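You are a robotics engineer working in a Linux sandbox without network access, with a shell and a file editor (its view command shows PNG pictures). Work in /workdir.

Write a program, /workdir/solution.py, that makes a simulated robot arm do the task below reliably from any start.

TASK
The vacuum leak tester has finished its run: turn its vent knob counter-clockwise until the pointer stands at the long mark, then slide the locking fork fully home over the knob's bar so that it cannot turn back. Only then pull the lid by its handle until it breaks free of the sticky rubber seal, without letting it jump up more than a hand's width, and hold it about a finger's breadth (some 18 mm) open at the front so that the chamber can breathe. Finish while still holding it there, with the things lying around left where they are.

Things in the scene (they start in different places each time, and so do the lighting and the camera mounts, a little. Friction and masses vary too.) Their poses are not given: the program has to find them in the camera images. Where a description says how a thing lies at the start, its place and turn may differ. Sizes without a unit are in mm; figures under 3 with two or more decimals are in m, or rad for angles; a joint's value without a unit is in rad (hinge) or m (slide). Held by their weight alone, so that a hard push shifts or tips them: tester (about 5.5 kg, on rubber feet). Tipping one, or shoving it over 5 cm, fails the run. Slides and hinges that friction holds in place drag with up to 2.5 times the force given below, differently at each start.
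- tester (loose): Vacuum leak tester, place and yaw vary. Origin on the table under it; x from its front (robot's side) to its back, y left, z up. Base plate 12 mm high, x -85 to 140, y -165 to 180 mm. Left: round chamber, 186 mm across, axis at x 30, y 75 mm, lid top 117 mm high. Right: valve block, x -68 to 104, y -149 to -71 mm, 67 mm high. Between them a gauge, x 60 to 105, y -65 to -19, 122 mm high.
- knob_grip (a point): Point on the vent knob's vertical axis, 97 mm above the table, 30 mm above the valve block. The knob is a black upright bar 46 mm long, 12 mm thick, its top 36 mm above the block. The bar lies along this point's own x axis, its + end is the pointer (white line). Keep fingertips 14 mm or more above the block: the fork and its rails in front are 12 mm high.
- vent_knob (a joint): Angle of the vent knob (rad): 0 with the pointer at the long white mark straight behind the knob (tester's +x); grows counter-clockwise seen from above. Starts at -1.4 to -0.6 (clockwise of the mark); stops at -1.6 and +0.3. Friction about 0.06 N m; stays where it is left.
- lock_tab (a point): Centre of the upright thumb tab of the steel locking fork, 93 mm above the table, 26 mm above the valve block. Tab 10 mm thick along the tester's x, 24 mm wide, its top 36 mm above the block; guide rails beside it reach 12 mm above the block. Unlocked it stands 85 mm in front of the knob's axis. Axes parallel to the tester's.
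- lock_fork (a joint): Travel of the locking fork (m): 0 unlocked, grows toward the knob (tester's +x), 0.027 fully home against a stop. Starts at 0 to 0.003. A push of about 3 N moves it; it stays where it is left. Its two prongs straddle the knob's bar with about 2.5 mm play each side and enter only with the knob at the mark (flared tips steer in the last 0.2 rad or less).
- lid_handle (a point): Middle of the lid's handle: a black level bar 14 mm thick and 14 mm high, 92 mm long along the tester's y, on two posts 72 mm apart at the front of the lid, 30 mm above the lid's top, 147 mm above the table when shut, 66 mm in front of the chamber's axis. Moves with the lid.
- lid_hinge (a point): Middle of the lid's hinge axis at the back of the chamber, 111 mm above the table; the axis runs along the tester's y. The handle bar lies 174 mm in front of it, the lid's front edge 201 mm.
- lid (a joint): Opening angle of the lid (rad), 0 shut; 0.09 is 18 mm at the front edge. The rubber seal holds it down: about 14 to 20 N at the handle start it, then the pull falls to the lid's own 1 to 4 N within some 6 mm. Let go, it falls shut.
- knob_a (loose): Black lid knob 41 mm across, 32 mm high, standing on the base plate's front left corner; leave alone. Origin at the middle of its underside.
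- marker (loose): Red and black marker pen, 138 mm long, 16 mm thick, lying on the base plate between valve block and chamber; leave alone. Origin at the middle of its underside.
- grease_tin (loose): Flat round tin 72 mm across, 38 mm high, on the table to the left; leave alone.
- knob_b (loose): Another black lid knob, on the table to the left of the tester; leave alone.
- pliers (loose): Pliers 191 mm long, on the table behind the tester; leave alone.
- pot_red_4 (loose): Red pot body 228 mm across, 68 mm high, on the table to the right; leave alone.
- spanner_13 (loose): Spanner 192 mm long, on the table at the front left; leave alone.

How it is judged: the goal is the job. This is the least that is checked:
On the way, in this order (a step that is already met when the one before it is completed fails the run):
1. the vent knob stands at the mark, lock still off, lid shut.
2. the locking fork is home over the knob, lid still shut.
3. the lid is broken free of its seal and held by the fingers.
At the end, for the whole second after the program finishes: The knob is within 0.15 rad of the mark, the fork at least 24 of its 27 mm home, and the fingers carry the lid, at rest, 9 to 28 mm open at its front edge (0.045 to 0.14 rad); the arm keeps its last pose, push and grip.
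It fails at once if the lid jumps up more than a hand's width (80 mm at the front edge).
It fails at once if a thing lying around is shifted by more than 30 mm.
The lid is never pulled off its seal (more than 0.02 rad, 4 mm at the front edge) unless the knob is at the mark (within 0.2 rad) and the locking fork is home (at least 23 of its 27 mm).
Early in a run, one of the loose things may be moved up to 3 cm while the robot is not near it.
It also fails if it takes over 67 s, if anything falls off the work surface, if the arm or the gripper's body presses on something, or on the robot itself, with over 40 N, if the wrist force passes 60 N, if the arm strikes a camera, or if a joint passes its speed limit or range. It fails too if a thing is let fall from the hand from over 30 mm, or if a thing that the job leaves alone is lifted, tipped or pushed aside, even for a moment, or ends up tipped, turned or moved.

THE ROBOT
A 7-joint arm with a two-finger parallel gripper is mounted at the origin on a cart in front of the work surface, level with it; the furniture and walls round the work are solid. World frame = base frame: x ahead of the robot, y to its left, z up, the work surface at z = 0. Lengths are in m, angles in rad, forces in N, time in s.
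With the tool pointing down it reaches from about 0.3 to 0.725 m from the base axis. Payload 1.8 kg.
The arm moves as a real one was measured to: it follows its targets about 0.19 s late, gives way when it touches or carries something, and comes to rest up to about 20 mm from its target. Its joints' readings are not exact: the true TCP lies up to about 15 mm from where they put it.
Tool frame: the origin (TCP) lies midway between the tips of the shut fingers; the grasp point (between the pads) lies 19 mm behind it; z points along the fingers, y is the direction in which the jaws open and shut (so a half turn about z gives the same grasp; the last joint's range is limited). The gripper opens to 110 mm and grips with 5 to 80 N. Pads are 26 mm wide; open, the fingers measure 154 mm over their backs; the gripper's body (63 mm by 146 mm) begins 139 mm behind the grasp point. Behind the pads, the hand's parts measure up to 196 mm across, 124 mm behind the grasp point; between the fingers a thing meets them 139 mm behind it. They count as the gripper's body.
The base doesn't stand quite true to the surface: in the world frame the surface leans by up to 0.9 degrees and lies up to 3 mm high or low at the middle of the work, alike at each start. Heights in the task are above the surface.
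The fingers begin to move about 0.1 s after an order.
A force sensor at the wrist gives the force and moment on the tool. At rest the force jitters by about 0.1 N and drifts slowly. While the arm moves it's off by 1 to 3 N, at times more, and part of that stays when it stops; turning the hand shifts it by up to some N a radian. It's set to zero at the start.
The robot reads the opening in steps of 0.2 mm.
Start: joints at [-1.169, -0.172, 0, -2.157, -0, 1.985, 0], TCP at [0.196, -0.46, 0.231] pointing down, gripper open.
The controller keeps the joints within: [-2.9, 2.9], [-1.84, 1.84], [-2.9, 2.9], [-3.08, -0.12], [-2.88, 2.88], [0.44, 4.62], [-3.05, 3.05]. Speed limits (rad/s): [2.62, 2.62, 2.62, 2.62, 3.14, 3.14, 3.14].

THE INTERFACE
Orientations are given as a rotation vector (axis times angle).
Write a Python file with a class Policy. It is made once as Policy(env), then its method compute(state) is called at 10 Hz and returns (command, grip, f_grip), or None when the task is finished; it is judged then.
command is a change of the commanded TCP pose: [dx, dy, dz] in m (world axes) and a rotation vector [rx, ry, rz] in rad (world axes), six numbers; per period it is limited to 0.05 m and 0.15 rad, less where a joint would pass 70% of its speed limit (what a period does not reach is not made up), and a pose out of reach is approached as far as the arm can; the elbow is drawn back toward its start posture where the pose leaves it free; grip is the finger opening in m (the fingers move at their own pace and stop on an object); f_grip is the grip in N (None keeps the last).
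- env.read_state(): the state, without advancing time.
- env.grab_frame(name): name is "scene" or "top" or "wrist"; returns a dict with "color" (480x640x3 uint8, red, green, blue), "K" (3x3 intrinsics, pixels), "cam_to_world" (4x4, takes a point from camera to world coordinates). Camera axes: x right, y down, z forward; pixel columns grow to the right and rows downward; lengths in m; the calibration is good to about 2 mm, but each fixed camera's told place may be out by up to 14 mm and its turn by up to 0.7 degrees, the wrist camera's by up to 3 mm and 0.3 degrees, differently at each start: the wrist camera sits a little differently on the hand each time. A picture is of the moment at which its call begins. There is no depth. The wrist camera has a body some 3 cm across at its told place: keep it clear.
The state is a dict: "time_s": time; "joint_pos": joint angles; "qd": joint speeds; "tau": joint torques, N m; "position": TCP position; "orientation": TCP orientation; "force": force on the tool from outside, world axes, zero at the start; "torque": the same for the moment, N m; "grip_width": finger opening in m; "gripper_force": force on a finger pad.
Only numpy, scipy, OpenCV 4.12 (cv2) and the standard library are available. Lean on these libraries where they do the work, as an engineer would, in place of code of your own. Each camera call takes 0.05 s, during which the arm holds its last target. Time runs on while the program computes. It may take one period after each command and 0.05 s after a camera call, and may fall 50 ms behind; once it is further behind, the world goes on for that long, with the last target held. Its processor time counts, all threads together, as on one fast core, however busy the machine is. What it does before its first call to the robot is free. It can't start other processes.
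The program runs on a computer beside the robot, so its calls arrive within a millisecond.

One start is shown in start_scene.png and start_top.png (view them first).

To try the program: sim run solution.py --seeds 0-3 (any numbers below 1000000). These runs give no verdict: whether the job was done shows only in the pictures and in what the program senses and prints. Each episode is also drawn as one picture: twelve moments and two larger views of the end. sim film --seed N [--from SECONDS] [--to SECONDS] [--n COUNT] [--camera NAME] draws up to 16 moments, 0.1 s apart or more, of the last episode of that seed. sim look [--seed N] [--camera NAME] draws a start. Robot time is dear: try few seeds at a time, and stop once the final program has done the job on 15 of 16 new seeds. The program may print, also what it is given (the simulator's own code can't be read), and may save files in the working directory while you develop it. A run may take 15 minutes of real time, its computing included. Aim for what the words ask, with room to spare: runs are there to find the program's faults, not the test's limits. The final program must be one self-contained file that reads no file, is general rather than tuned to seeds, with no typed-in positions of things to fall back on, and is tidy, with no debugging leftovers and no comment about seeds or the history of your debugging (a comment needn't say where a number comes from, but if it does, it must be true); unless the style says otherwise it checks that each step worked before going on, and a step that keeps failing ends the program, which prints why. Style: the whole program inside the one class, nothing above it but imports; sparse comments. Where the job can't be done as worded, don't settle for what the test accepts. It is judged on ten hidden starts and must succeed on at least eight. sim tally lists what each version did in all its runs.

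View /workdir/start_scene.png

View /workdir/start_top.png

```bash
cd /workdir; ls -la; sim --help; sim run --help; sim look --help; sim film --help; nproc; python3 -V
```

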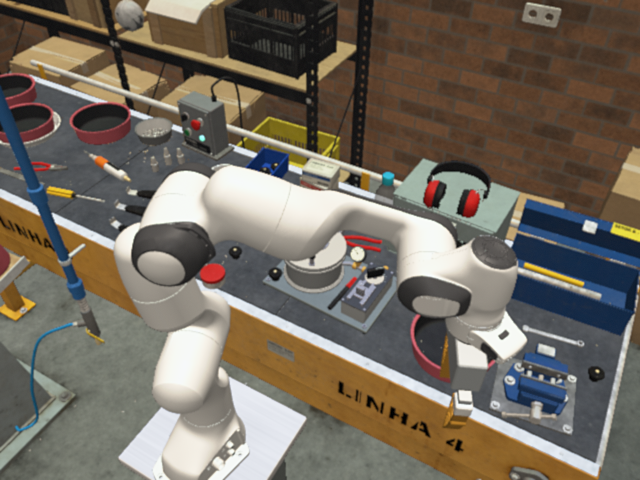

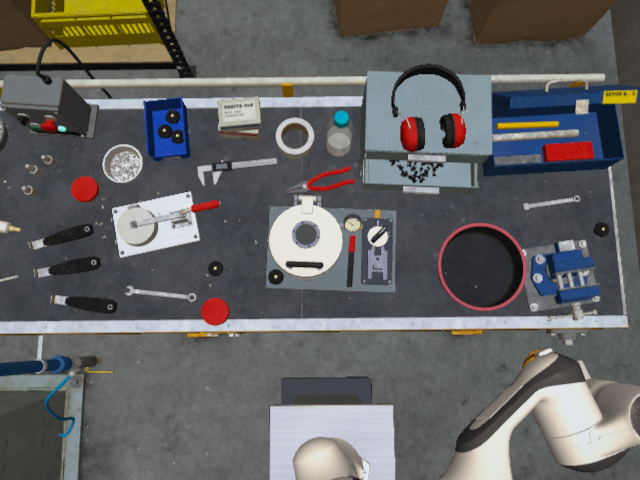

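```text
total 900
drwxr-xr-x  3 agent agent   4096 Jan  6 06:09 .
drwxr-xr-x 23 root  root    4096 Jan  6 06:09 ..
drwxr-xr-x  2 agent agent   4096 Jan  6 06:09 pics
-rw-r--r--  1 agent agent 447161 Jan  1  1970 start_scene.png
-rw-r--r--  1 agent agent 458486 Jan  1  1970 start_top.png
usage: sim [-h] {run,look,film,tally} ...

positional arguments:
  {run,look,film,tally}

options:
  -h, --help            show this help message and exit
usage: sim run [-h] [--seeds SEEDS] [--film] program

positional arguments:
  program

options:
  -h, --help     show this help message and exit
  --seeds SEEDS
  --film
usage: sim look [-h] [--seed SEED] [--camera CAMERA]

options:
  -h, --help       show this help message and exit
  --seed SEED
  --camera CAMERA
usage: sim film [-h] [--seed SEED] [--from START] [--to STOP] [--n N]
                [--camera CAMERA]

options:
  -h, --help       show this help message and exit
  --seed SEED
  --from START
  --to STOP
  --n N
  --camera CAMERA
4
Python 3.13.15
```

```bash
cd /workdir; for s in 1 2 3 4 5 6; do sim look --seed $s --camera top; done; sim look --seed 1 --camera wrist; ls pics; python3 -c "import numpy,scipy,cv2;print(numpy.__version__,scipy.__version__,cv2.__version__)"; pip list 2>/dev/null
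```

```text
picture: /workdir/pics/look_1.png
picture: /workdir/pics/look_2.png
picture: /workdir/pics/look_3.png
picture: /workdir/pics/look_4.png
picture: /workdir/pics/look_5.png
picture: /workdir/pics/look_6.png
picture: /workdir/pics/look_7.png
look_1.png
look_2.png
look_3.png
look_4.png
look_5.png
look_6.png
look_7.png
2.3.5 1.16.1 4.12.0
```

```bash
cd /workdir; python3 -c "
import cv2,numpy as np
im=[cv2.imread(f'pics/look_{i}.png') for i in range(1,8)]
print([i.shape for i in im])
c=[cv2.resize(i[130:350,190:470],None,fx=2.2,fy=2.2,interpolation=cv2.INTER_CUBIC) for i in im[:6]]
cv2.imwrite('m.png',np.vstack([np.hstack(c[:3]),np.hstack(c[3:])]))"
```

View /workdir/m.png

View /workdir/pics/look_7.png

```text
[(480, 640, 3), (480, 640, 3), (480, 640, 3), (480, 640, 3), (480, 640, 3), (480, 640, 3), (480, 640, 3)]
```

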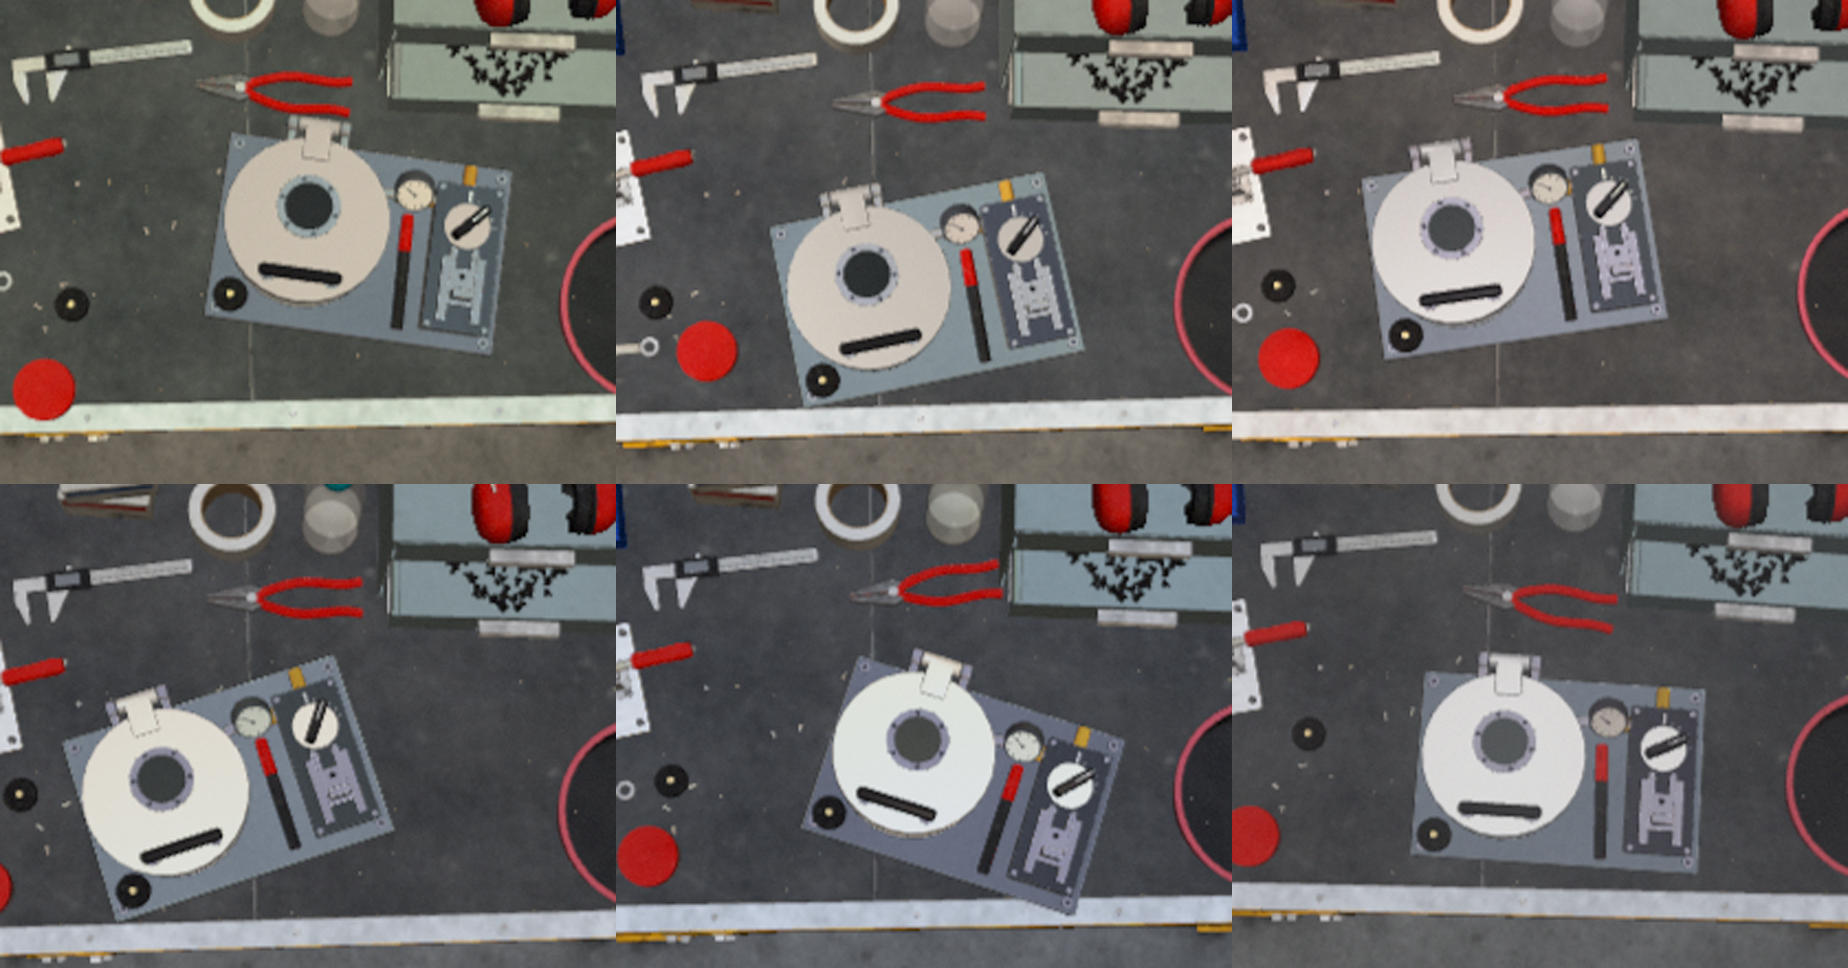

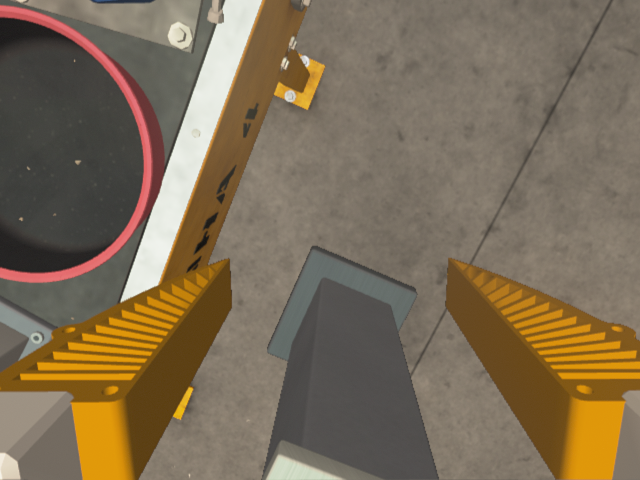

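```bash
cd /workdir; mkdir -p d; cat > e0.py <<'E'
import numpy as np, cv2, pickle
from scipy.spatial.transform import Rotation as R
np.set_printoptions(precision=4,suppress=True,linewidth=170)
class Policy:
    def __init__(s,env):
        s.env=env; s.g=s.run(); s.out=[]
    def compute(s,st):
        s.st=st
        return next(s.g,None)
    def run(s):
        for n in ('top','scene','wrist'):
            f=s.env.grab_frame(n); print(n,f['K'],f['cam_to_world']); s.out.append((n,f,s.st))
        print(s.st)
        T=np.eye(4);T[:3,:3]=R.from_rotvec(s.st['orientation']).as_matrix();T[:3,3]=s.st['position']
        print(T, np.linalg.inv(T)@f['cam_to_world'])
        pickle.dump(s.out,open('d/e0.pkl','wb'))
        yield np.zeros(6),0.08,20
E
sim run e0.py --seeds 1
```

```text
seed 1: ran (1.55 s)
  peaks (forces smoothed over 0.04 s; joint_speed as a share of its limit): {'wrist_N': 0.07, 'joint_speed': 0.0}
  printed:
    top [[574.9194   0.     313.7085]
     [  0.     574.9194 235.9378]
     [  0.       0.       1.    ]] [[-0.0189 -0.99    0.1396  0.3496]
     [-0.9998  0.0199  0.0063  0.0552]
     [-0.009  -0.1395 -0.9902  1.5089]
     [ 0.      0.      0.      1.    ]]
    scene [[578.0964   0.     317.3351]
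     [  0.     578.0964 236.7071]
     [  0.       0.       1.    ]] [[ 0.5009 -0.5921  0.6313 -0.4339]
     [-0.8654 -0.3304  0.3768 -0.5455]
     [-0.0145 -0.735  -0.6779  1.2187]
     [ 0.      0.      0.      1.    ]]
    wrist [[454.37     0.     330.6079]
     [  0.     454.37   233.1709]
     [  0.       0.       1.    ]] [[-0.9197 -0.3821 -0.0906  0.2313]
     [-0.3927  0.8951  0.2111 -0.5288]
     [ 0.0004  0.2297 -0.9733  0.4531]
     [ 0.      0.      0.      1.    ]]
    {'time_s': 0.0, 'joint_pos': array([-1.169 , -0.1721,  0.0016, -2.1557,  0.    ,  1.9854, -0.    ]), 'qd': array([-0.0017, -0.0002,  0.0018,  0.0019,  0.001 ,  0.0016,  0.0006]), 'tau': array([ -0.1622, -26.6326,  -0.4023,  24.953 ,   0.7666,   2.5984,   0.004 ]), 'position': array([ 0.1965, -0.4605,  0.2319]), 'orientation': array([ 2.6204, -1.7307,  0.0022]), 'force': array([0., 0., 0.]), 'torque': array([ 0.0026, -0.0059,  0.0017]), 'gripper_force': 0.0, 'grip_width': 0.11050499999999999}
    [[ 0.3925 -0.9197  0.0005  0.1965]
     [-0.9197 -0.3925 -0.0018 -0.4605]
     [ 0.0019  0.0003 -1.      0.2319]
     [ 0.      0.      0.      1.    ]] [[ 0.0002 -0.9728 -0.2315  0.0769]
     [ 1.      0.0002  0.0002 -0.0052]
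     [-0.0001 -0.2315  0.9728 -0.2211]
     [ 0.      0.      0.      1.    ]]
seed 1 drawn, picture: /workdir/pics/film_1_1.png
1 run
```

```bash
cd /workdir; cat > e1.py <<'E'
import numpy as np, cv2, pickle
from scipy.spatial.transform import Rotation as R
np.set_printoptions(precision=4,suppress=True,linewidth=170)
class Policy:
    def __init__(s,env):
        s.env=env; s.g=s.run(); s.out=[]; s.log=[]; s.grip=0.11
    def compute(s,st):
        s.st=st
        c=next(s.g,None)
        if c is None: return None
        s.log.append((st,s.p.copy(),s.r.as_rotvec()))
        return c,s.grip,20
    def snap(s,n='wrist'):
        st=s.env.read_state(); s.out.append((n,s.env.grab_frame(n),st))
    def go(s,p,yaw,T,w=10):
        p0=s.p.copy(); r0=s.r; r1=R.from_euler('z',yaw)*R.from_euler('x',np.pi); dr=(r1*r0.inv()).as_rotvec(); dp=np.array(p)-p0
        n=int(T*10); a0=0
        for i in range(1,n+1):
            u=i/n; a=u*u*(3-2*u); s.p=p0+a*dp; s.r=R.from_rotvec(a*dr)*r0
            yield np.r_[dp,dr]*(a-a0); a0=a
        for i in range(w): yield np.zeros(6)
        print(s.st['time_s'],p,s.st['position']-p,(R.from_rotvec(s.st['orientation'])*r1.inv()).as_rotvec(),s.st['force'],s.st['grip_width'])
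    def run(s):
        s.p=s.st['position'].copy(); s.r=R.from_rotvec(s.st['orientation'])
        s.snap('top'); s.snap()
        yield from s.go([0.5,-0.03,0.3],0,3); s.snap(); s.snap('top'); s.snap('scene')
        yield from s.go([0.52,-0.13,0.2],0,1.5); s.snap()
        s.grip=0.04
        yield from s.go([0.52,-0.13,0.15],0,1); s.snap()
        s.grip=0.0
        yield from s.go([0.52,-0.13,0.2],-0.8,1.5); s.snap()
        for k in range(8):
            yield from s.go([0.52+0.002*k,-0.13,0.2+0.002*k],-0.8,0.1,4)
        s.grip=0.06
        yield from s.go([0.48,0.05,0.22],-1.57,2); s.snap()
        yield from s.go([0.48,0.05,0.22],1.57,3.5); s.snap()
        pickle.dump((s.out,s.log),open('d/e1.pkl','wb'))
E
sim run e1.py --seeds 1; python3 -c "
import pickle,cv2,numpy as np
o,l=pickle.load(open('d/e1.pkl','rb'))
w=[f['color'][...,::-1] for n,f,s in o if n=='wrist'][1:]
cv2.imwrite('m.png',np.vstack([np.hstack(w[:3]),np.hstack(w[3:6])]))"
```

View /workdir/m.png

```text
seed 1: ran (24.3 s)
  peaks (forces smoothed over 0.04 s; joint_speed as a share of its limit): {'wrist_N': 0.68, 'joint_speed': 0.42}
  printed:
    4.1 [0.5, -0.03, 0.3] [ 0.0049  0.0029 -0.0024] [ 0.0088 -0.0215 -0.0046] [ 1.0738  3.6074 -0.2229] 0.11002799999999999
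    6.75 [0.52, -0.13, 0.2] [0.0002 0.0048 0.0009] [ 0.0145  0.0098 -0.0161] [1.3634 3.5465 0.0818] 0.11002799999999999
    8.8 [0.52, -0.13, 0.15] [0.0007 0.0042 0.0015] [ 0.0145  0.0098 -0.0161] [1.2651 3.3112 0.0449] 0.040068
    11.35 [0.52, -0.13, 0.2] [ 0.0082  0.0005 -0.0058] [ 0.0069 -0.0171  0.0113] [ 1.1446  0.9456 -0.1877] 0.000477
    11.9 [0.52, -0.13, 0.2] [ 0.0083  0.0005 -0.0058] [ 0.0069 -0.0171  0.0113] [ 0.987   1.0569 -0.0772] 0.000477
    12.4 [0.522, -0.13, 0.202] [ 0.0075  0.0008 -0.0052] [ 0.0067 -0.0182  0.0114] [0.9263 0.7826 0.1642] 0.000477
    12.9 [0.524, -0.13, 0.20400000000000001] [ 0.0067  0.001  -0.0044] [ 0.0065 -0.0193  0.0113] [0.9874 1.098  0.0883] 0.000477
    13.4 [0.526, -0.13, 0.20600000000000002] [ 0.0059  0.0012 -0.0036] [ 0.0063 -0.0204  0.0113] [0.9117 0.9366 0.1223] 0.000477
    13.9 [0.528, -0.13, 0.20800000000000002] [ 0.0051  0.0014 -0.0028] [ 0.0061 -0.0215  0.0113] [ 0.9421  1.1178 -0.1194] 0.000477
    14.4 [0.53, -0.13, 0.21000000000000002] [ 0.0043  0.0016 -0.0019] [ 0.0059 -0.0226  0.0113] [ 0.8176  0.9978 -0.0639] 0.000477
    14.9 [0.532, -0.13, 0.21200000000000002] [ 0.004   0.0017 -0.0017] [ 0.0059 -0.023   0.0113] [ 0.9019  1.0241 -0.0794] 0.000477
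    15.4 [0.534, -0.13, 0.21400000000000002] [ 0.004   0.0018 -0.0017] [ 0.0061 -0.023   0.0114] [ 1.0653  0.9507 -0.0555] 0.000477
    18.4 [0.48, 0.05, 0.22] [ 0.0113 -0.002  -0.0029] [-0.0058 -0.008   0.0145] [-0.693  -0.7239 -0.0923] 0.059942999999999996
    22.95 [0.48, 0.05, 0.22] [ 0.0104  0.0053 -0.0027] [ 0.0071 -0.007  -0.0149] [-2.4428  5.9366  0.4292] 0.059942999999999996
seed 1 drawn, picture: /workdir/pics/film_2_1.png
1 run
```

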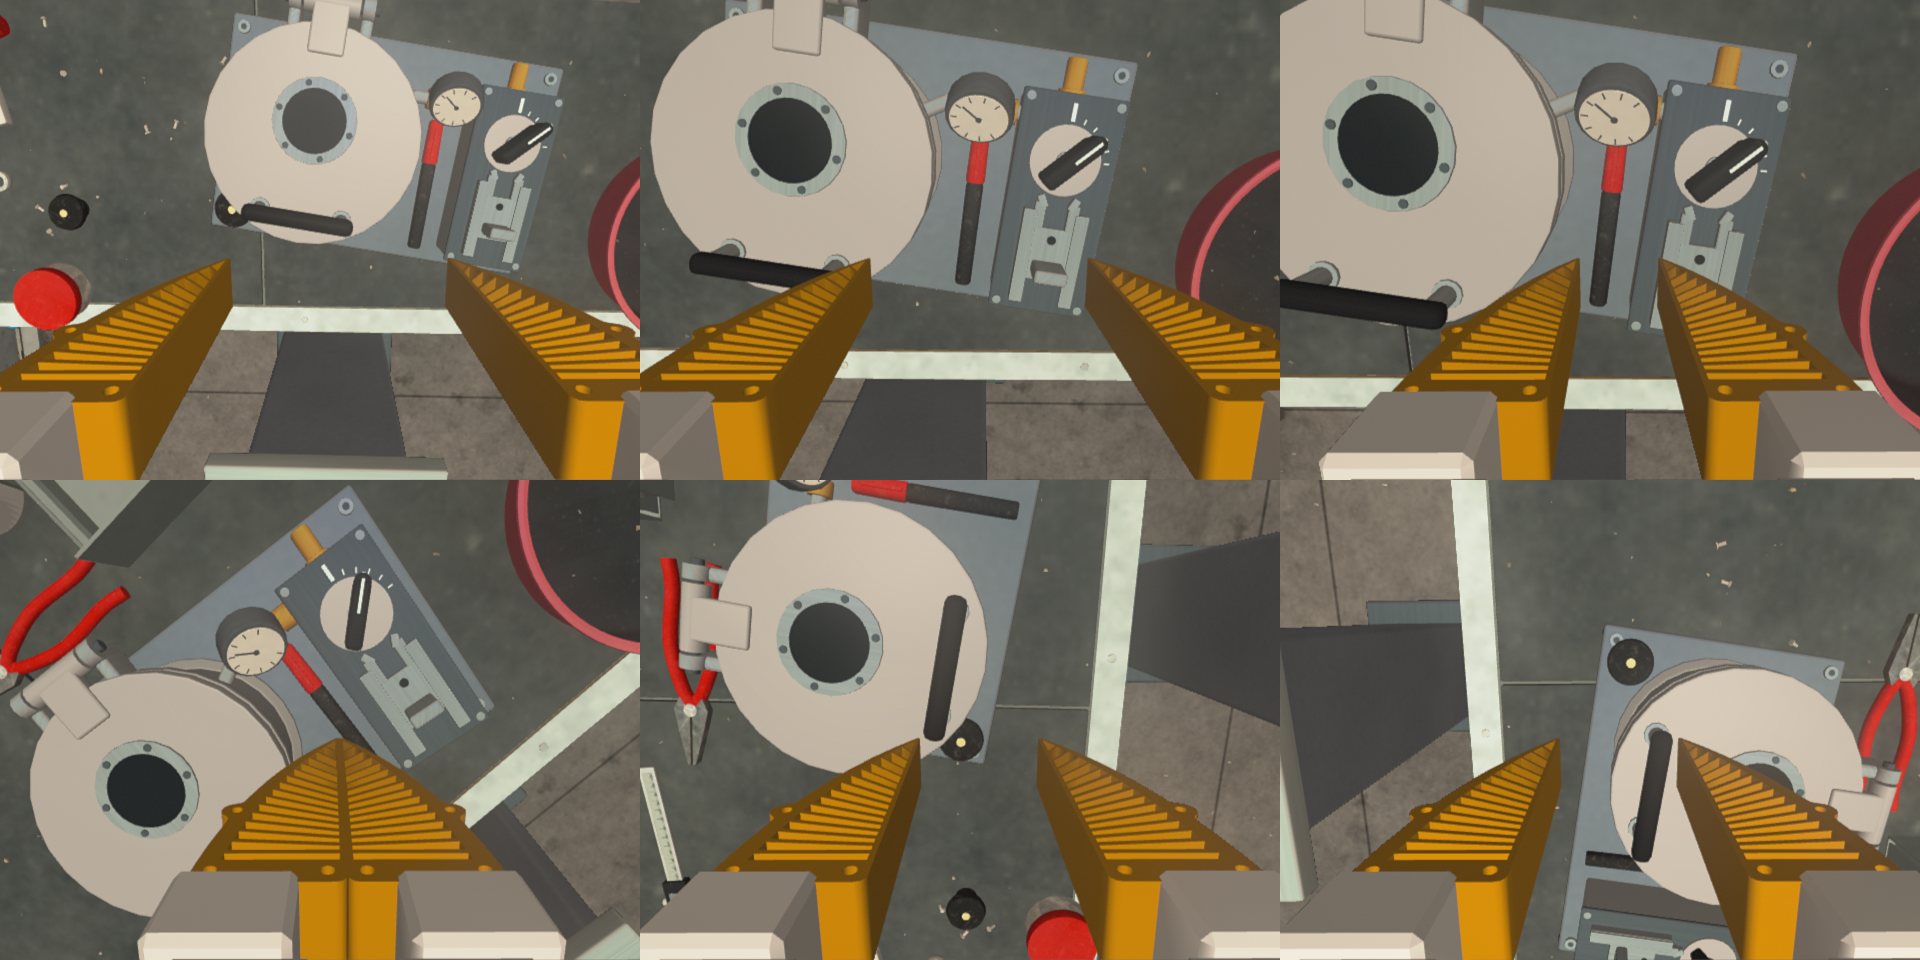

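```bash
cd /workdir; python3 -c "
import pickle,cv2,numpy as np
o,l=pickle.load(open('d/e1.pkl','rb'))
w=[f['color'][...,::-1] for n,f,s in o if n=='wrist'][1:]
z=lambda i,x,y:cv2.resize(w[i][y:y+280,x:x+200],None,fx=3.2,fy=3.2,interpolation=cv2.INTER_CUBIC)
cv2.imwrite('m.png',np.hstack([z(1,320,60),z(2,340,60),z(3,290,30)]))
np.set_printoptions(precision=4,suppress=True,linewidth=170)
from scipy.spatial.transform import Rotation as R
for st,p,r in l[:110]: print(round(st['time_s'],2),p,st['position']-p,(R.from_rotvec(st['orientation'])*R.from_rotvec(r).inv()).as_rotvec(),st['force'].round(1))
for n,f,st in o:
  if n=='wrist':
    T=np.eye(4);T[:3,:3]=R.from_rotvec(st['orientation']).as_matrix();T[:3,3]=st['position']
    print((np.linalg.inv(T)@f['cam_to_world'])[:3].ravel())
"
```

View /workdir/m.png

```text
0.0 [ 0.1975 -0.4591  0.2321] [-0.001  -0.0014 -0.0002] [-0.     -0.     -0.0038] [0. 0. 0.]
0.2 [ 0.2004 -0.455   0.2327] [-0.0039 -0.0055 -0.0009] [-0.     -0.     -0.0149] [-0.1 -0.1 -0.1]
0.3 [ 0.205  -0.4484  0.2338] [-0.0082 -0.0119 -0.0019] [-0.0001  0.0001 -0.032 ] [-0.3 -0.1  0.1]
0.4 [ 0.2112 -0.4396  0.2352] [-0.013  -0.0202 -0.0033] [-0.0003  0.0005 -0.0529] [-0.3 -0.2  0.3]
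0.5 [ 0.219  -0.4286  0.2369] [-0.017  -0.0295 -0.005 ] [-0.0008  0.0013 -0.0743] [-0.6  0.4  0.3]
0.6 [ 0.2281 -0.4157  0.2389] [-0.0197 -0.0391 -0.0067] [-0.002   0.0021 -0.094 ] [-0.3 -0.3 -0.1]
0.7 [ 0.2384 -0.4011  0.2413] [-0.0218 -0.0475 -0.0083] [-0.0041  0.0031 -0.11  ] [ 0.2 -0.5 -1.1]
0.8 [ 0.2497 -0.385   0.2438] [-0.0238 -0.0545 -0.0094] [-0.0074  0.0042 -0.1234] [-0.2 -0.9  0. ]
0.9 [ 0.2621 -0.3675  0.2466] [-0.0262 -0.0598 -0.0101] [-0.0099  0.0066 -0.1348] [ 0.1  0.2 -0.2]
1.0 [ 0.2752 -0.3489  0.2495] [-0.0287 -0.0638 -0.0103] [-0.0119  0.0094 -0.1447] [ 0.3 -0.4  1. ]
1.1 [ 0.289  -0.3293  0.2526] [-0.0305 -0.0666 -0.0103] [-0.0129  0.01   -0.1536] [-1.   0.3 -0.2]
1.2 [ 0.3033 -0.3089  0.2558] [-0.0317 -0.0687 -0.0102] [-0.0136  0.0097 -0.1611] [ 0.5  0.4 -0.8]
1.3 [ 0.3181 -0.288   0.2592] [-0.0326 -0.0701 -0.0102] [-0.0142  0.0089 -0.1672] [0.1 0.5 1.6]
1.4 [ 0.3331 -0.2667  0.2625] [-0.0332 -0.0708 -0.0102] [-0.0148  0.0079 -0.1719] [ 1.7  1.4 -0.6]
1.5 [ 0.3483 -0.2452  0.2659] [-0.0335 -0.0711 -0.0102] [-0.0155  0.0068 -0.175 ] [ 0.7  0.9 -0.3]
1.6 [ 0.3634 -0.2237  0.2693] [-0.0336 -0.0708 -0.0102] [-0.0164  0.0053 -0.1768] [-0.   3.3 -1.6]
1.7 [ 0.3784 -0.2024  0.2727] [-0.0334 -0.0699 -0.0102] [-0.0174  0.0035 -0.1771] [-0.   0.6 -0.5]
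1.8 [ 0.3932 -0.1815  0.276 ] [-0.0333 -0.0685 -0.0109] [-0.0189  0.0011 -0.176 ] [0.3 2.7 1.7]
1.9 [ 0.4075 -0.1612  0.2792] [-0.0336 -0.0662 -0.0125] [-0.0205 -0.0011 -0.1735] [1.5 2.5 1.3]
2.0 [ 0.4213 -0.1416  0.2823] [-0.0339 -0.0636 -0.0137] [-0.022  -0.0029 -0.1696] [ 1.6  2.3 -1.2]
2.1 [ 0.4344 -0.123   0.2853] [-0.0341 -0.0607 -0.0133] [-0.0247 -0.0065 -0.1645] [ 1.4  2.6 -0.5]
2.2 [ 0.4468 -0.1055  0.288 ] [-0.034  -0.0574 -0.0115] [-0.0281 -0.0111 -0.1578] [ 2.3  3.8 -1.4]
2.3 [ 0.4581 -0.0894  0.2906] [-0.033  -0.0538 -0.0096] [-0.0306 -0.0157 -0.1495] [2.6 3.3 0.5]
2.4 [ 0.4684 -0.0748  0.2929] [-0.0309 -0.0497 -0.0082] [-0.0308 -0.0194 -0.1397] [1.7 2.  1.6]
2.5 [ 0.4775 -0.0619  0.295 ] [-0.0279 -0.0447 -0.0074] [-0.0281 -0.0222 -0.1286] [2.2 3.9 0.3]
2.6 [ 0.4853 -0.0509  0.2967] [-0.0242 -0.0389 -0.0069] [-0.0231 -0.024  -0.116 ] [0.8 4.  0.7]
2.7 [ 0.4915 -0.0421  0.2981] [-0.02   -0.0322 -0.0065] [-0.0166 -0.0251 -0.1021] [1.6 2.3 1. ]
2.8 [ 0.4961 -0.0355  0.2991] [-0.0153 -0.0247 -0.0058] [-0.0095 -0.0258 -0.0866] [1.2 3.1 1.4]
2.9 [ 0.499  -0.0314  0.2998] [-0.0103 -0.0167 -0.005 ] [-0.0023 -0.026  -0.0696] [1.  3.8 0.2]
3.0 [ 0.5  -0.03  0.3 ] [-0.0049 -0.0083 -0.004 ] [ 0.0031 -0.0257 -0.0507] [0.7 3.3 0. ]
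3.1 [ 0.5  -0.03  0.3 ] [ 0.     -0.0014 -0.0033] [ 0.005  -0.0249 -0.033 ] [ 1.4  3.5 -0.1]
3.2 [ 0.5  -0.03  0.3 ] [ 0.0032  0.0029 -0.0029] [ 0.0057 -0.0238 -0.0208] [ 2.1  3.9 -0.5]
3.3 [ 0.5  -0.03  0.3 ] [ 0.0047  0.0044 -0.0029] [ 0.0064 -0.0227 -0.0149] [ 1.2  3.7 -0. ]
3.4 [ 0.5  -0.03  0.3 ] [ 0.0052  0.004  -0.0029] [ 0.007  -0.0219 -0.0133] [1.3 3.4 0.3]
3.5 [ 0.5  -0.03  0.3 ] [ 0.0052  0.0032 -0.0028] [ 0.0074 -0.0215 -0.013 ] [ 1.2  3.5 -0.1]
3.6 [ 0.5  -0.03  0.3 ] [ 0.0051  0.0027 -0.0027] [ 0.0077 -0.0214 -0.0123] [ 1.4  3.4 -0.4]
3.7 [ 0.5  -0.03  0.3 ] [ 0.005   0.0026 -0.0026] [ 0.0079 -0.0214 -0.0108] [ 1.3  3.4 -0.1]
3.8 [ 0.5  -0.03  0.3 ] [ 0.005   0.0027 -0.0025] [ 0.0081 -0.0215 -0.0091] [ 1.4  3.6 -0.1]
3.9 [ 0.5  -0.03  0.3 ] [ 0.005   0.0029 -0.0024] [ 0.0083 -0.0216 -0.0074] [ 1.   3.7 -0.1]
4.0 [ 0.5  -0.03  0.3 ] [ 0.005   0.0029 -0.0024] [ 0.0085 -0.0216 -0.0059] [ 1.2  3.7 -0.1]
4.1 [ 0.5003 -0.0313  0.2987] [ 0.0047  0.0042 -0.0011] [ 0.0088 -0.0215 -0.0046] [ 1.1  3.6 -0.2]
4.35 [ 0.501  -0.0349  0.2951] [0.0039 0.0078 0.0023] [ 0.0093 -0.0212 -0.0024] [1.1 3.7 0.1]
4.45 [ 0.5021 -0.0404  0.2896] [0.0028 0.013  0.0077] [ 0.0092 -0.0208 -0.0021] [1.  3.7 0.2]
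4.55 [ 0.5035 -0.0475  0.2825] [0.0011 0.0185 0.014 ] [ 0.0089 -0.0189 -0.0032] [1.8 3.9 0.6]
4.65 [ 0.5052 -0.0559  0.2741] [-0.001   0.0234  0.0201] [ 0.0088 -0.0144 -0.0073] [1.9 3.3 0.7]
4.75 [ 0.507  -0.0652  0.2648] [-0.0036  0.0272  0.0255] [ 0.0091 -0.0066 -0.0124] [1.7 4.  0.8]
4.85 [ 0.509 -0.075  0.255] [-0.0057  0.0297  0.0296] [ 0.0102  0.0015 -0.015 ] [1.7 4.  0.7]
4.95 [ 0.511 -0.085  0.245] [-0.0058  0.0307  0.0318] [ 0.011   0.0036 -0.0165] [0.5 2.8 0.1]
5.05 [ 0.513  -0.0948  0.2352] [-0.0054  0.0308  0.032 ] [ 0.0115  0.0042 -0.0173] [0.2 3.2 0.1]
5.15 [ 0.5148 -0.1041  0.2259] [-0.005   0.0303  0.0308] [ 0.012   0.0049 -0.0175] [1.4 2.9 0.5]
5.25 [ 0.5165 -0.1125  0.2175] [-0.0047  0.0291  0.0286] [ 0.0123  0.0055 -0.0173] [ 1.2  4.  -1.6]
5.35 [ 0.5179 -0.1196  0.2104] [-0.0042  0.0271  0.0256] [ 0.0126  0.006  -0.017 ] [1.  2.3 0. ]
5.45 [ 0.519  -0.1251  0.2049] [-0.0035  0.0241  0.0219] [ 0.0128  0.0063 -0.0166] [ 1.7  3.3 -0.5]
5.55 [ 0.5197 -0.1287  0.2013] [-0.0026  0.0201  0.0172] [ 0.013   0.0068 -0.0162] [2.1 2.9 0.3]
5.65 [ 0.52 -0.13  0.2 ] [-0.0015  0.015   0.0115] [ 0.0133  0.0074 -0.016 ] [ 1.9  3.2 -1. ]
5.75 [ 0.52 -0.13  0.2 ] [-0.0004  0.01    0.0061] [ 0.0137  0.0083 -0.0158] [ 1.4  4.2 -0.6]
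5.85 [ 0.52 -0.13  0.2 ] [0.0002 0.007  0.0026] [ 0.0141  0.0093 -0.0157] [ 1.3  3.1 -0.4]
5.95 [ 0.52 -0.13  0.2 ] [0.0003 0.0059 0.001 ] [ 0.0145  0.0101 -0.0155] [ 1.   3.4 -0.4]
6.05 [ 0.52 -0.13  0.2 ] [0.0004 0.0058 0.0009] [ 0.0145  0.0101 -0.0153] [1.3 3.5 0.2]
6.15 [ 0.52 -0.13  0.2 ] [0.0004 0.0057 0.0009] [ 0.0145  0.0099 -0.0153] [ 1.2  3.5 -0.1]
6.25 [ 0.52 -0.13  0.2 ] [0.0004 0.0057 0.0009] [ 0.0145  0.0099 -0.0153] [1.1 3.6 0.1]
6.35 [ 0.52 -0.13  0.2 ] [0.0004 0.0057 0.0009] [ 0.0145  0.0099 -0.0154] [ 1.1  3.4 -0.1]
6.45 [ 0.52 -0.13  0.2 ] [0.0004 0.0056 0.0009] [ 0.0145  0.0099 -0.0155] [ 1.2  3.4 -0. ]
6.55 [ 0.52 -0.13  0.2 ] [0.0004 0.0053 0.0009] [ 0.0145  0.0099 -0.0157] [1.2 3.6 0. ]
6.65 [ 0.52 -0.13  0.2 ] [0.0003 0.0051 0.0009] [ 0.0145  0.0099 -0.0159] [1.2 3.5 0. ]
6.75 [ 0.52   -0.13    0.1986] [0.0002 0.0048 0.0023] [ 0.0145  0.0098 -0.0161] [1.4 3.5 0.1]
6.9 [ 0.52   -0.13    0.1948] [0.0002 0.0046 0.0061] [ 0.0146  0.0098 -0.0163] [ 1.2  3.5 -0. ]
7.0 [ 0.52   -0.13    0.1892] [0.0002 0.0044 0.0117] [ 0.0145  0.0096 -0.0165] [1.3 3.5 0.1]
7.1 [ 0.52   -0.13    0.1824] [0.0006 0.0043 0.018 ] [ 0.0142  0.008  -0.0166] [1.1 3.5 0.5]
7.2 [ 0.52  -0.13   0.175] [0.0011 0.0042 0.0227] [ 0.0137  0.0061 -0.0166] [0.8 3.6 0.2]
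7.3 [ 0.52   -0.13    0.1676] [0.0013 0.0041 0.0249] [ 0.0134  0.005  -0.0166] [1.1 2.6 0. ]
7.4 [ 0.52   -0.13    0.1608] [0.0013 0.0041 0.0246] [ 0.0134  0.005  -0.0165] [1.1 2.8 0.3]
7.5 [ 0.52   -0.13    0.1552] [0.0013 0.0041 0.0221] [ 0.0136  0.0057 -0.0165] [1.3 3.  0.9]
7.6 [ 0.52   -0.13    0.1514] [0.0012 0.0041 0.0179] [ 0.0138  0.0066 -0.0164] [ 1.2  3.4 -0.4]
7.7 [ 0.52 -0.13  0.15] [0.001  0.0041 0.0122] [ 0.014   0.0076 -0.0163] [1.1 2.9 0.1]
7.8 [ 0.52 -0.13  0.15] [0.0008 0.0042 0.0066] [ 0.0143  0.0086 -0.0163] [0.8 3.1 0.5]
7.9 [ 0.52 -0.13  0.15] [0.0006 0.0042 0.0029] [ 0.0146  0.0097 -0.0162] [ 1.2  3.3 -0.2]
8.0 [ 0.52 -0.13  0.15] [0.0005 0.0043 0.0015] [ 0.0147  0.0104 -0.0162] [1.3 3.4 0. ]
8.1 [ 0.52 -0.13  0.15] [0.0006 0.0043 0.0014] [ 0.0147  0.0102 -0.0162] [1.4 3.3 0.2]
8.2 [ 0.52 -0.13  0.15] [0.0007 0.0042 0.0014] [ 0.0146  0.0099 -0.0162] [1.5 3.5 0.1]
8.3 [ 0.52 -0.13  0.15] [0.0007 0.0042 0.0015] [ 0.0146  0.0098 -0.0161] [1.4 3.3 0.3]
8.4 [ 0.52 -0.13  0.15] [0.0007 0.0042 0.0015] [ 0.0145  0.0098 -0.0161] [1.5 3.3 0.2]
8.5 [ 0.52 -0.13  0.15] [0.0007 0.0042 0.0015] [ 0.0145  0.0098 -0.0161] [1.6 3.3 0.2]
8.6 [ 0.52 -0.13  0.15] [0.0007 0.0042 0.0015] [ 0.0145  0.0098 -0.0161] [1.4 3.4 0.1]
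8.7 [ 0.52 -0.13  0.15] [0.0007 0.0042 0.0015] [ 0.0145  0.0098 -0.0161] [1.3 3.4 0.2]
8.8 [ 0.52   -0.13    0.1506] [0.0007 0.0042 0.0008] [ 0.0145  0.0098 -0.006 ] [1.3 3.3 0. ]
8.95 [ 0.52   -0.13    0.1524] [ 0.0007  0.0042 -0.001 ] [0.0147 0.0096 0.0227] [1.4 3.3 0.2]
9.05 [ 0.52   -0.13    0.1552] [ 0.0007  0.0041 -0.0037] [0.0149 0.0092 0.0668] [1.5 3.4 0.1]
9.15 [ 0.52   -0.13    0.1588] [ 0.0005  0.0035 -0.0073] [0.0151 0.0088 0.1191] [1.5 3.4 0.4]
9.25 [ 0.52  -0.13   0.163] [ 0.0004  0.0028 -0.0115] [0.0153 0.0085 0.1616] [1.8 3.4 0.3]
9.35 [ 0.52   -0.13    0.1676] [ 0.0005  0.0024 -0.0158] [0.0152 0.0076 0.1941] [ 0.9  2.7 -0.2]
9.45 [ 0.52   -0.13    0.1725] [ 0.0018  0.002  -0.0189] [0.0139 0.004  0.2178] [ 0.8  3.6 -0.5]
9.55 [ 0.52   -0.13    0.1775] [ 0.0041  0.0017 -0.0205] [ 0.0114 -0.0026  0.2329] [1.7 3.4 0.1]
9.65 [ 0.52   -0.13    0.1824] [ 0.0067  0.0012 -0.0209] [ 0.0081 -0.0106  0.2394] [ 1.7  1.9 -0.1]
9.75 [ 0.52  -0.13   0.187] [ 0.008   0.0009 -0.0206] [ 0.0064 -0.0149  0.2374] [1.4 2.3 0.6]
9.85 [ 0.52   -0.13    0.1912] [ 0.0083  0.0009 -0.0197] [ 0.0059 -0.016   0.2269] [1.4 1.7 0.6]
9.95 [ 0.52   -0.13    0.1948] [ 0.0082  0.0009 -0.0181] [ 0.0058 -0.0164  0.208 ] [ 1.2  1.8 -0.5]
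10.05 [ 0.52   -0.13    0.1976] [ 0.0082  0.0009 -0.016 ] [ 0.0058 -0.0167  0.1806] [2.4 1.9 0.9]
10.15 [ 0.52   -0.13    0.1994] [ 0.0082  0.0009 -0.0135] [ 0.006  -0.0169  0.1448] [1.2 1.1 1. ]
10.25 [ 0.52 -0.13  0.2 ] [ 0.0083  0.0009 -0.0106] [ 0.0062 -0.017   0.1006] [1.3 1.2 0.7]
10.35 [ 0.52 -0.13  0.2 ] [ 0.0083  0.0009 -0.008 ] [ 0.0064 -0.0171  0.0592] [1.3 0.7 0.4]
10.45 [ 0.52 -0.13  0.2 ] [ 0.0084  0.0009 -0.0064] [ 0.0066 -0.0174  0.0332] [0.9 1.1 0.8]
10.55 [ 0.52 -0.13  0.2 ] [ 0.0085  0.0008 -0.0058] [ 0.0066 -0.0175  0.0207] [ 1.   0.9 -0.1]
10.65 [ 0.52 -0.13  0.2 ] [ 0.0084  0.0007 -0.0058] [ 0.0067 -0.0173  0.0153] [ 1.   1.  -0.1]
10.75 [ 0.52 -0.13  0.2 ] [ 0.0083  0.0006 -0.0058] [ 0.0068 -0.0171  0.013 ] [ 1.   1.1 -0.1]
10.85 [ 0.52 -0.13  0.2 ] [ 0.0083  0.0005 -0.0058] [ 0.0068 -0.0171  0.012 ] [0.8 1.1 0. ]
10.95 [ 0.52 -0.13  0.2 ] [ 0.0082  0.0004 -0.0058] [ 0.0068 -0.0171  0.0116] [1.1 1.1 0. ]
11.05 [ 0.52 -0.13  0.2 ] [ 0.0082  0.0004 -0.0058] [ 0.0068 -0.0171  0.0114] [ 1.   1.1 -0.1]
11.15 [ 0.52 -0.13  0.2 ] [ 0.0082  0.0004 -0.0058] [ 0.0068 -0.0171  0.0114] [ 1.   1.  -0.2]
11.25 [ 0.52 -0.13  0.2 ] [ 0.0082  0.0005 -0.0058] [ 0.0068 -0.0171  0.0114] [ 1.1  1.  -0.1]
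[ 0.0002 -0.9728 -0.2315  0.0769  1.      0.0002  0.0002 -0.0052 -0.0001 -0.2315  0.9728 -0.2211]
[ 0.0002 -0.9728 -0.2315  0.0769  1.      0.0002  0.0002 -0.0052 -0.0001 -0.2315  0.9728 -0.2211]
[ 0.0002 -0.9728 -0.2315  0.0769  1.      0.0002  0.0002 -0.0052 -0.0001 -0.2315  0.9728 -0.2211]
[ 0.0002 -0.9728 -0.2315  0.0769  1.      0.0002  0.0002 -0.0052 -0.0001 -0.2315  0.9728 -0.2211]
[ 0.0002 -0.9728 -0.2315  0.0769  1.      0.0002  0.0002 -0.0052 -0.0001 -0.2315  0.9728 -0.2211]
[ 0.0002 -0.9728 -0.2315  0.0769  1.      0.0002  0.0002 -0.0052 -0.0001 -0.2315  0.9728 -0.2211]
[ 0.0002 -0.9728 -0.2315  0.0769  1.      0.0002  0.0002 -0.0052 -0.0001 -0.2315  0.9728 -0.2211]
```

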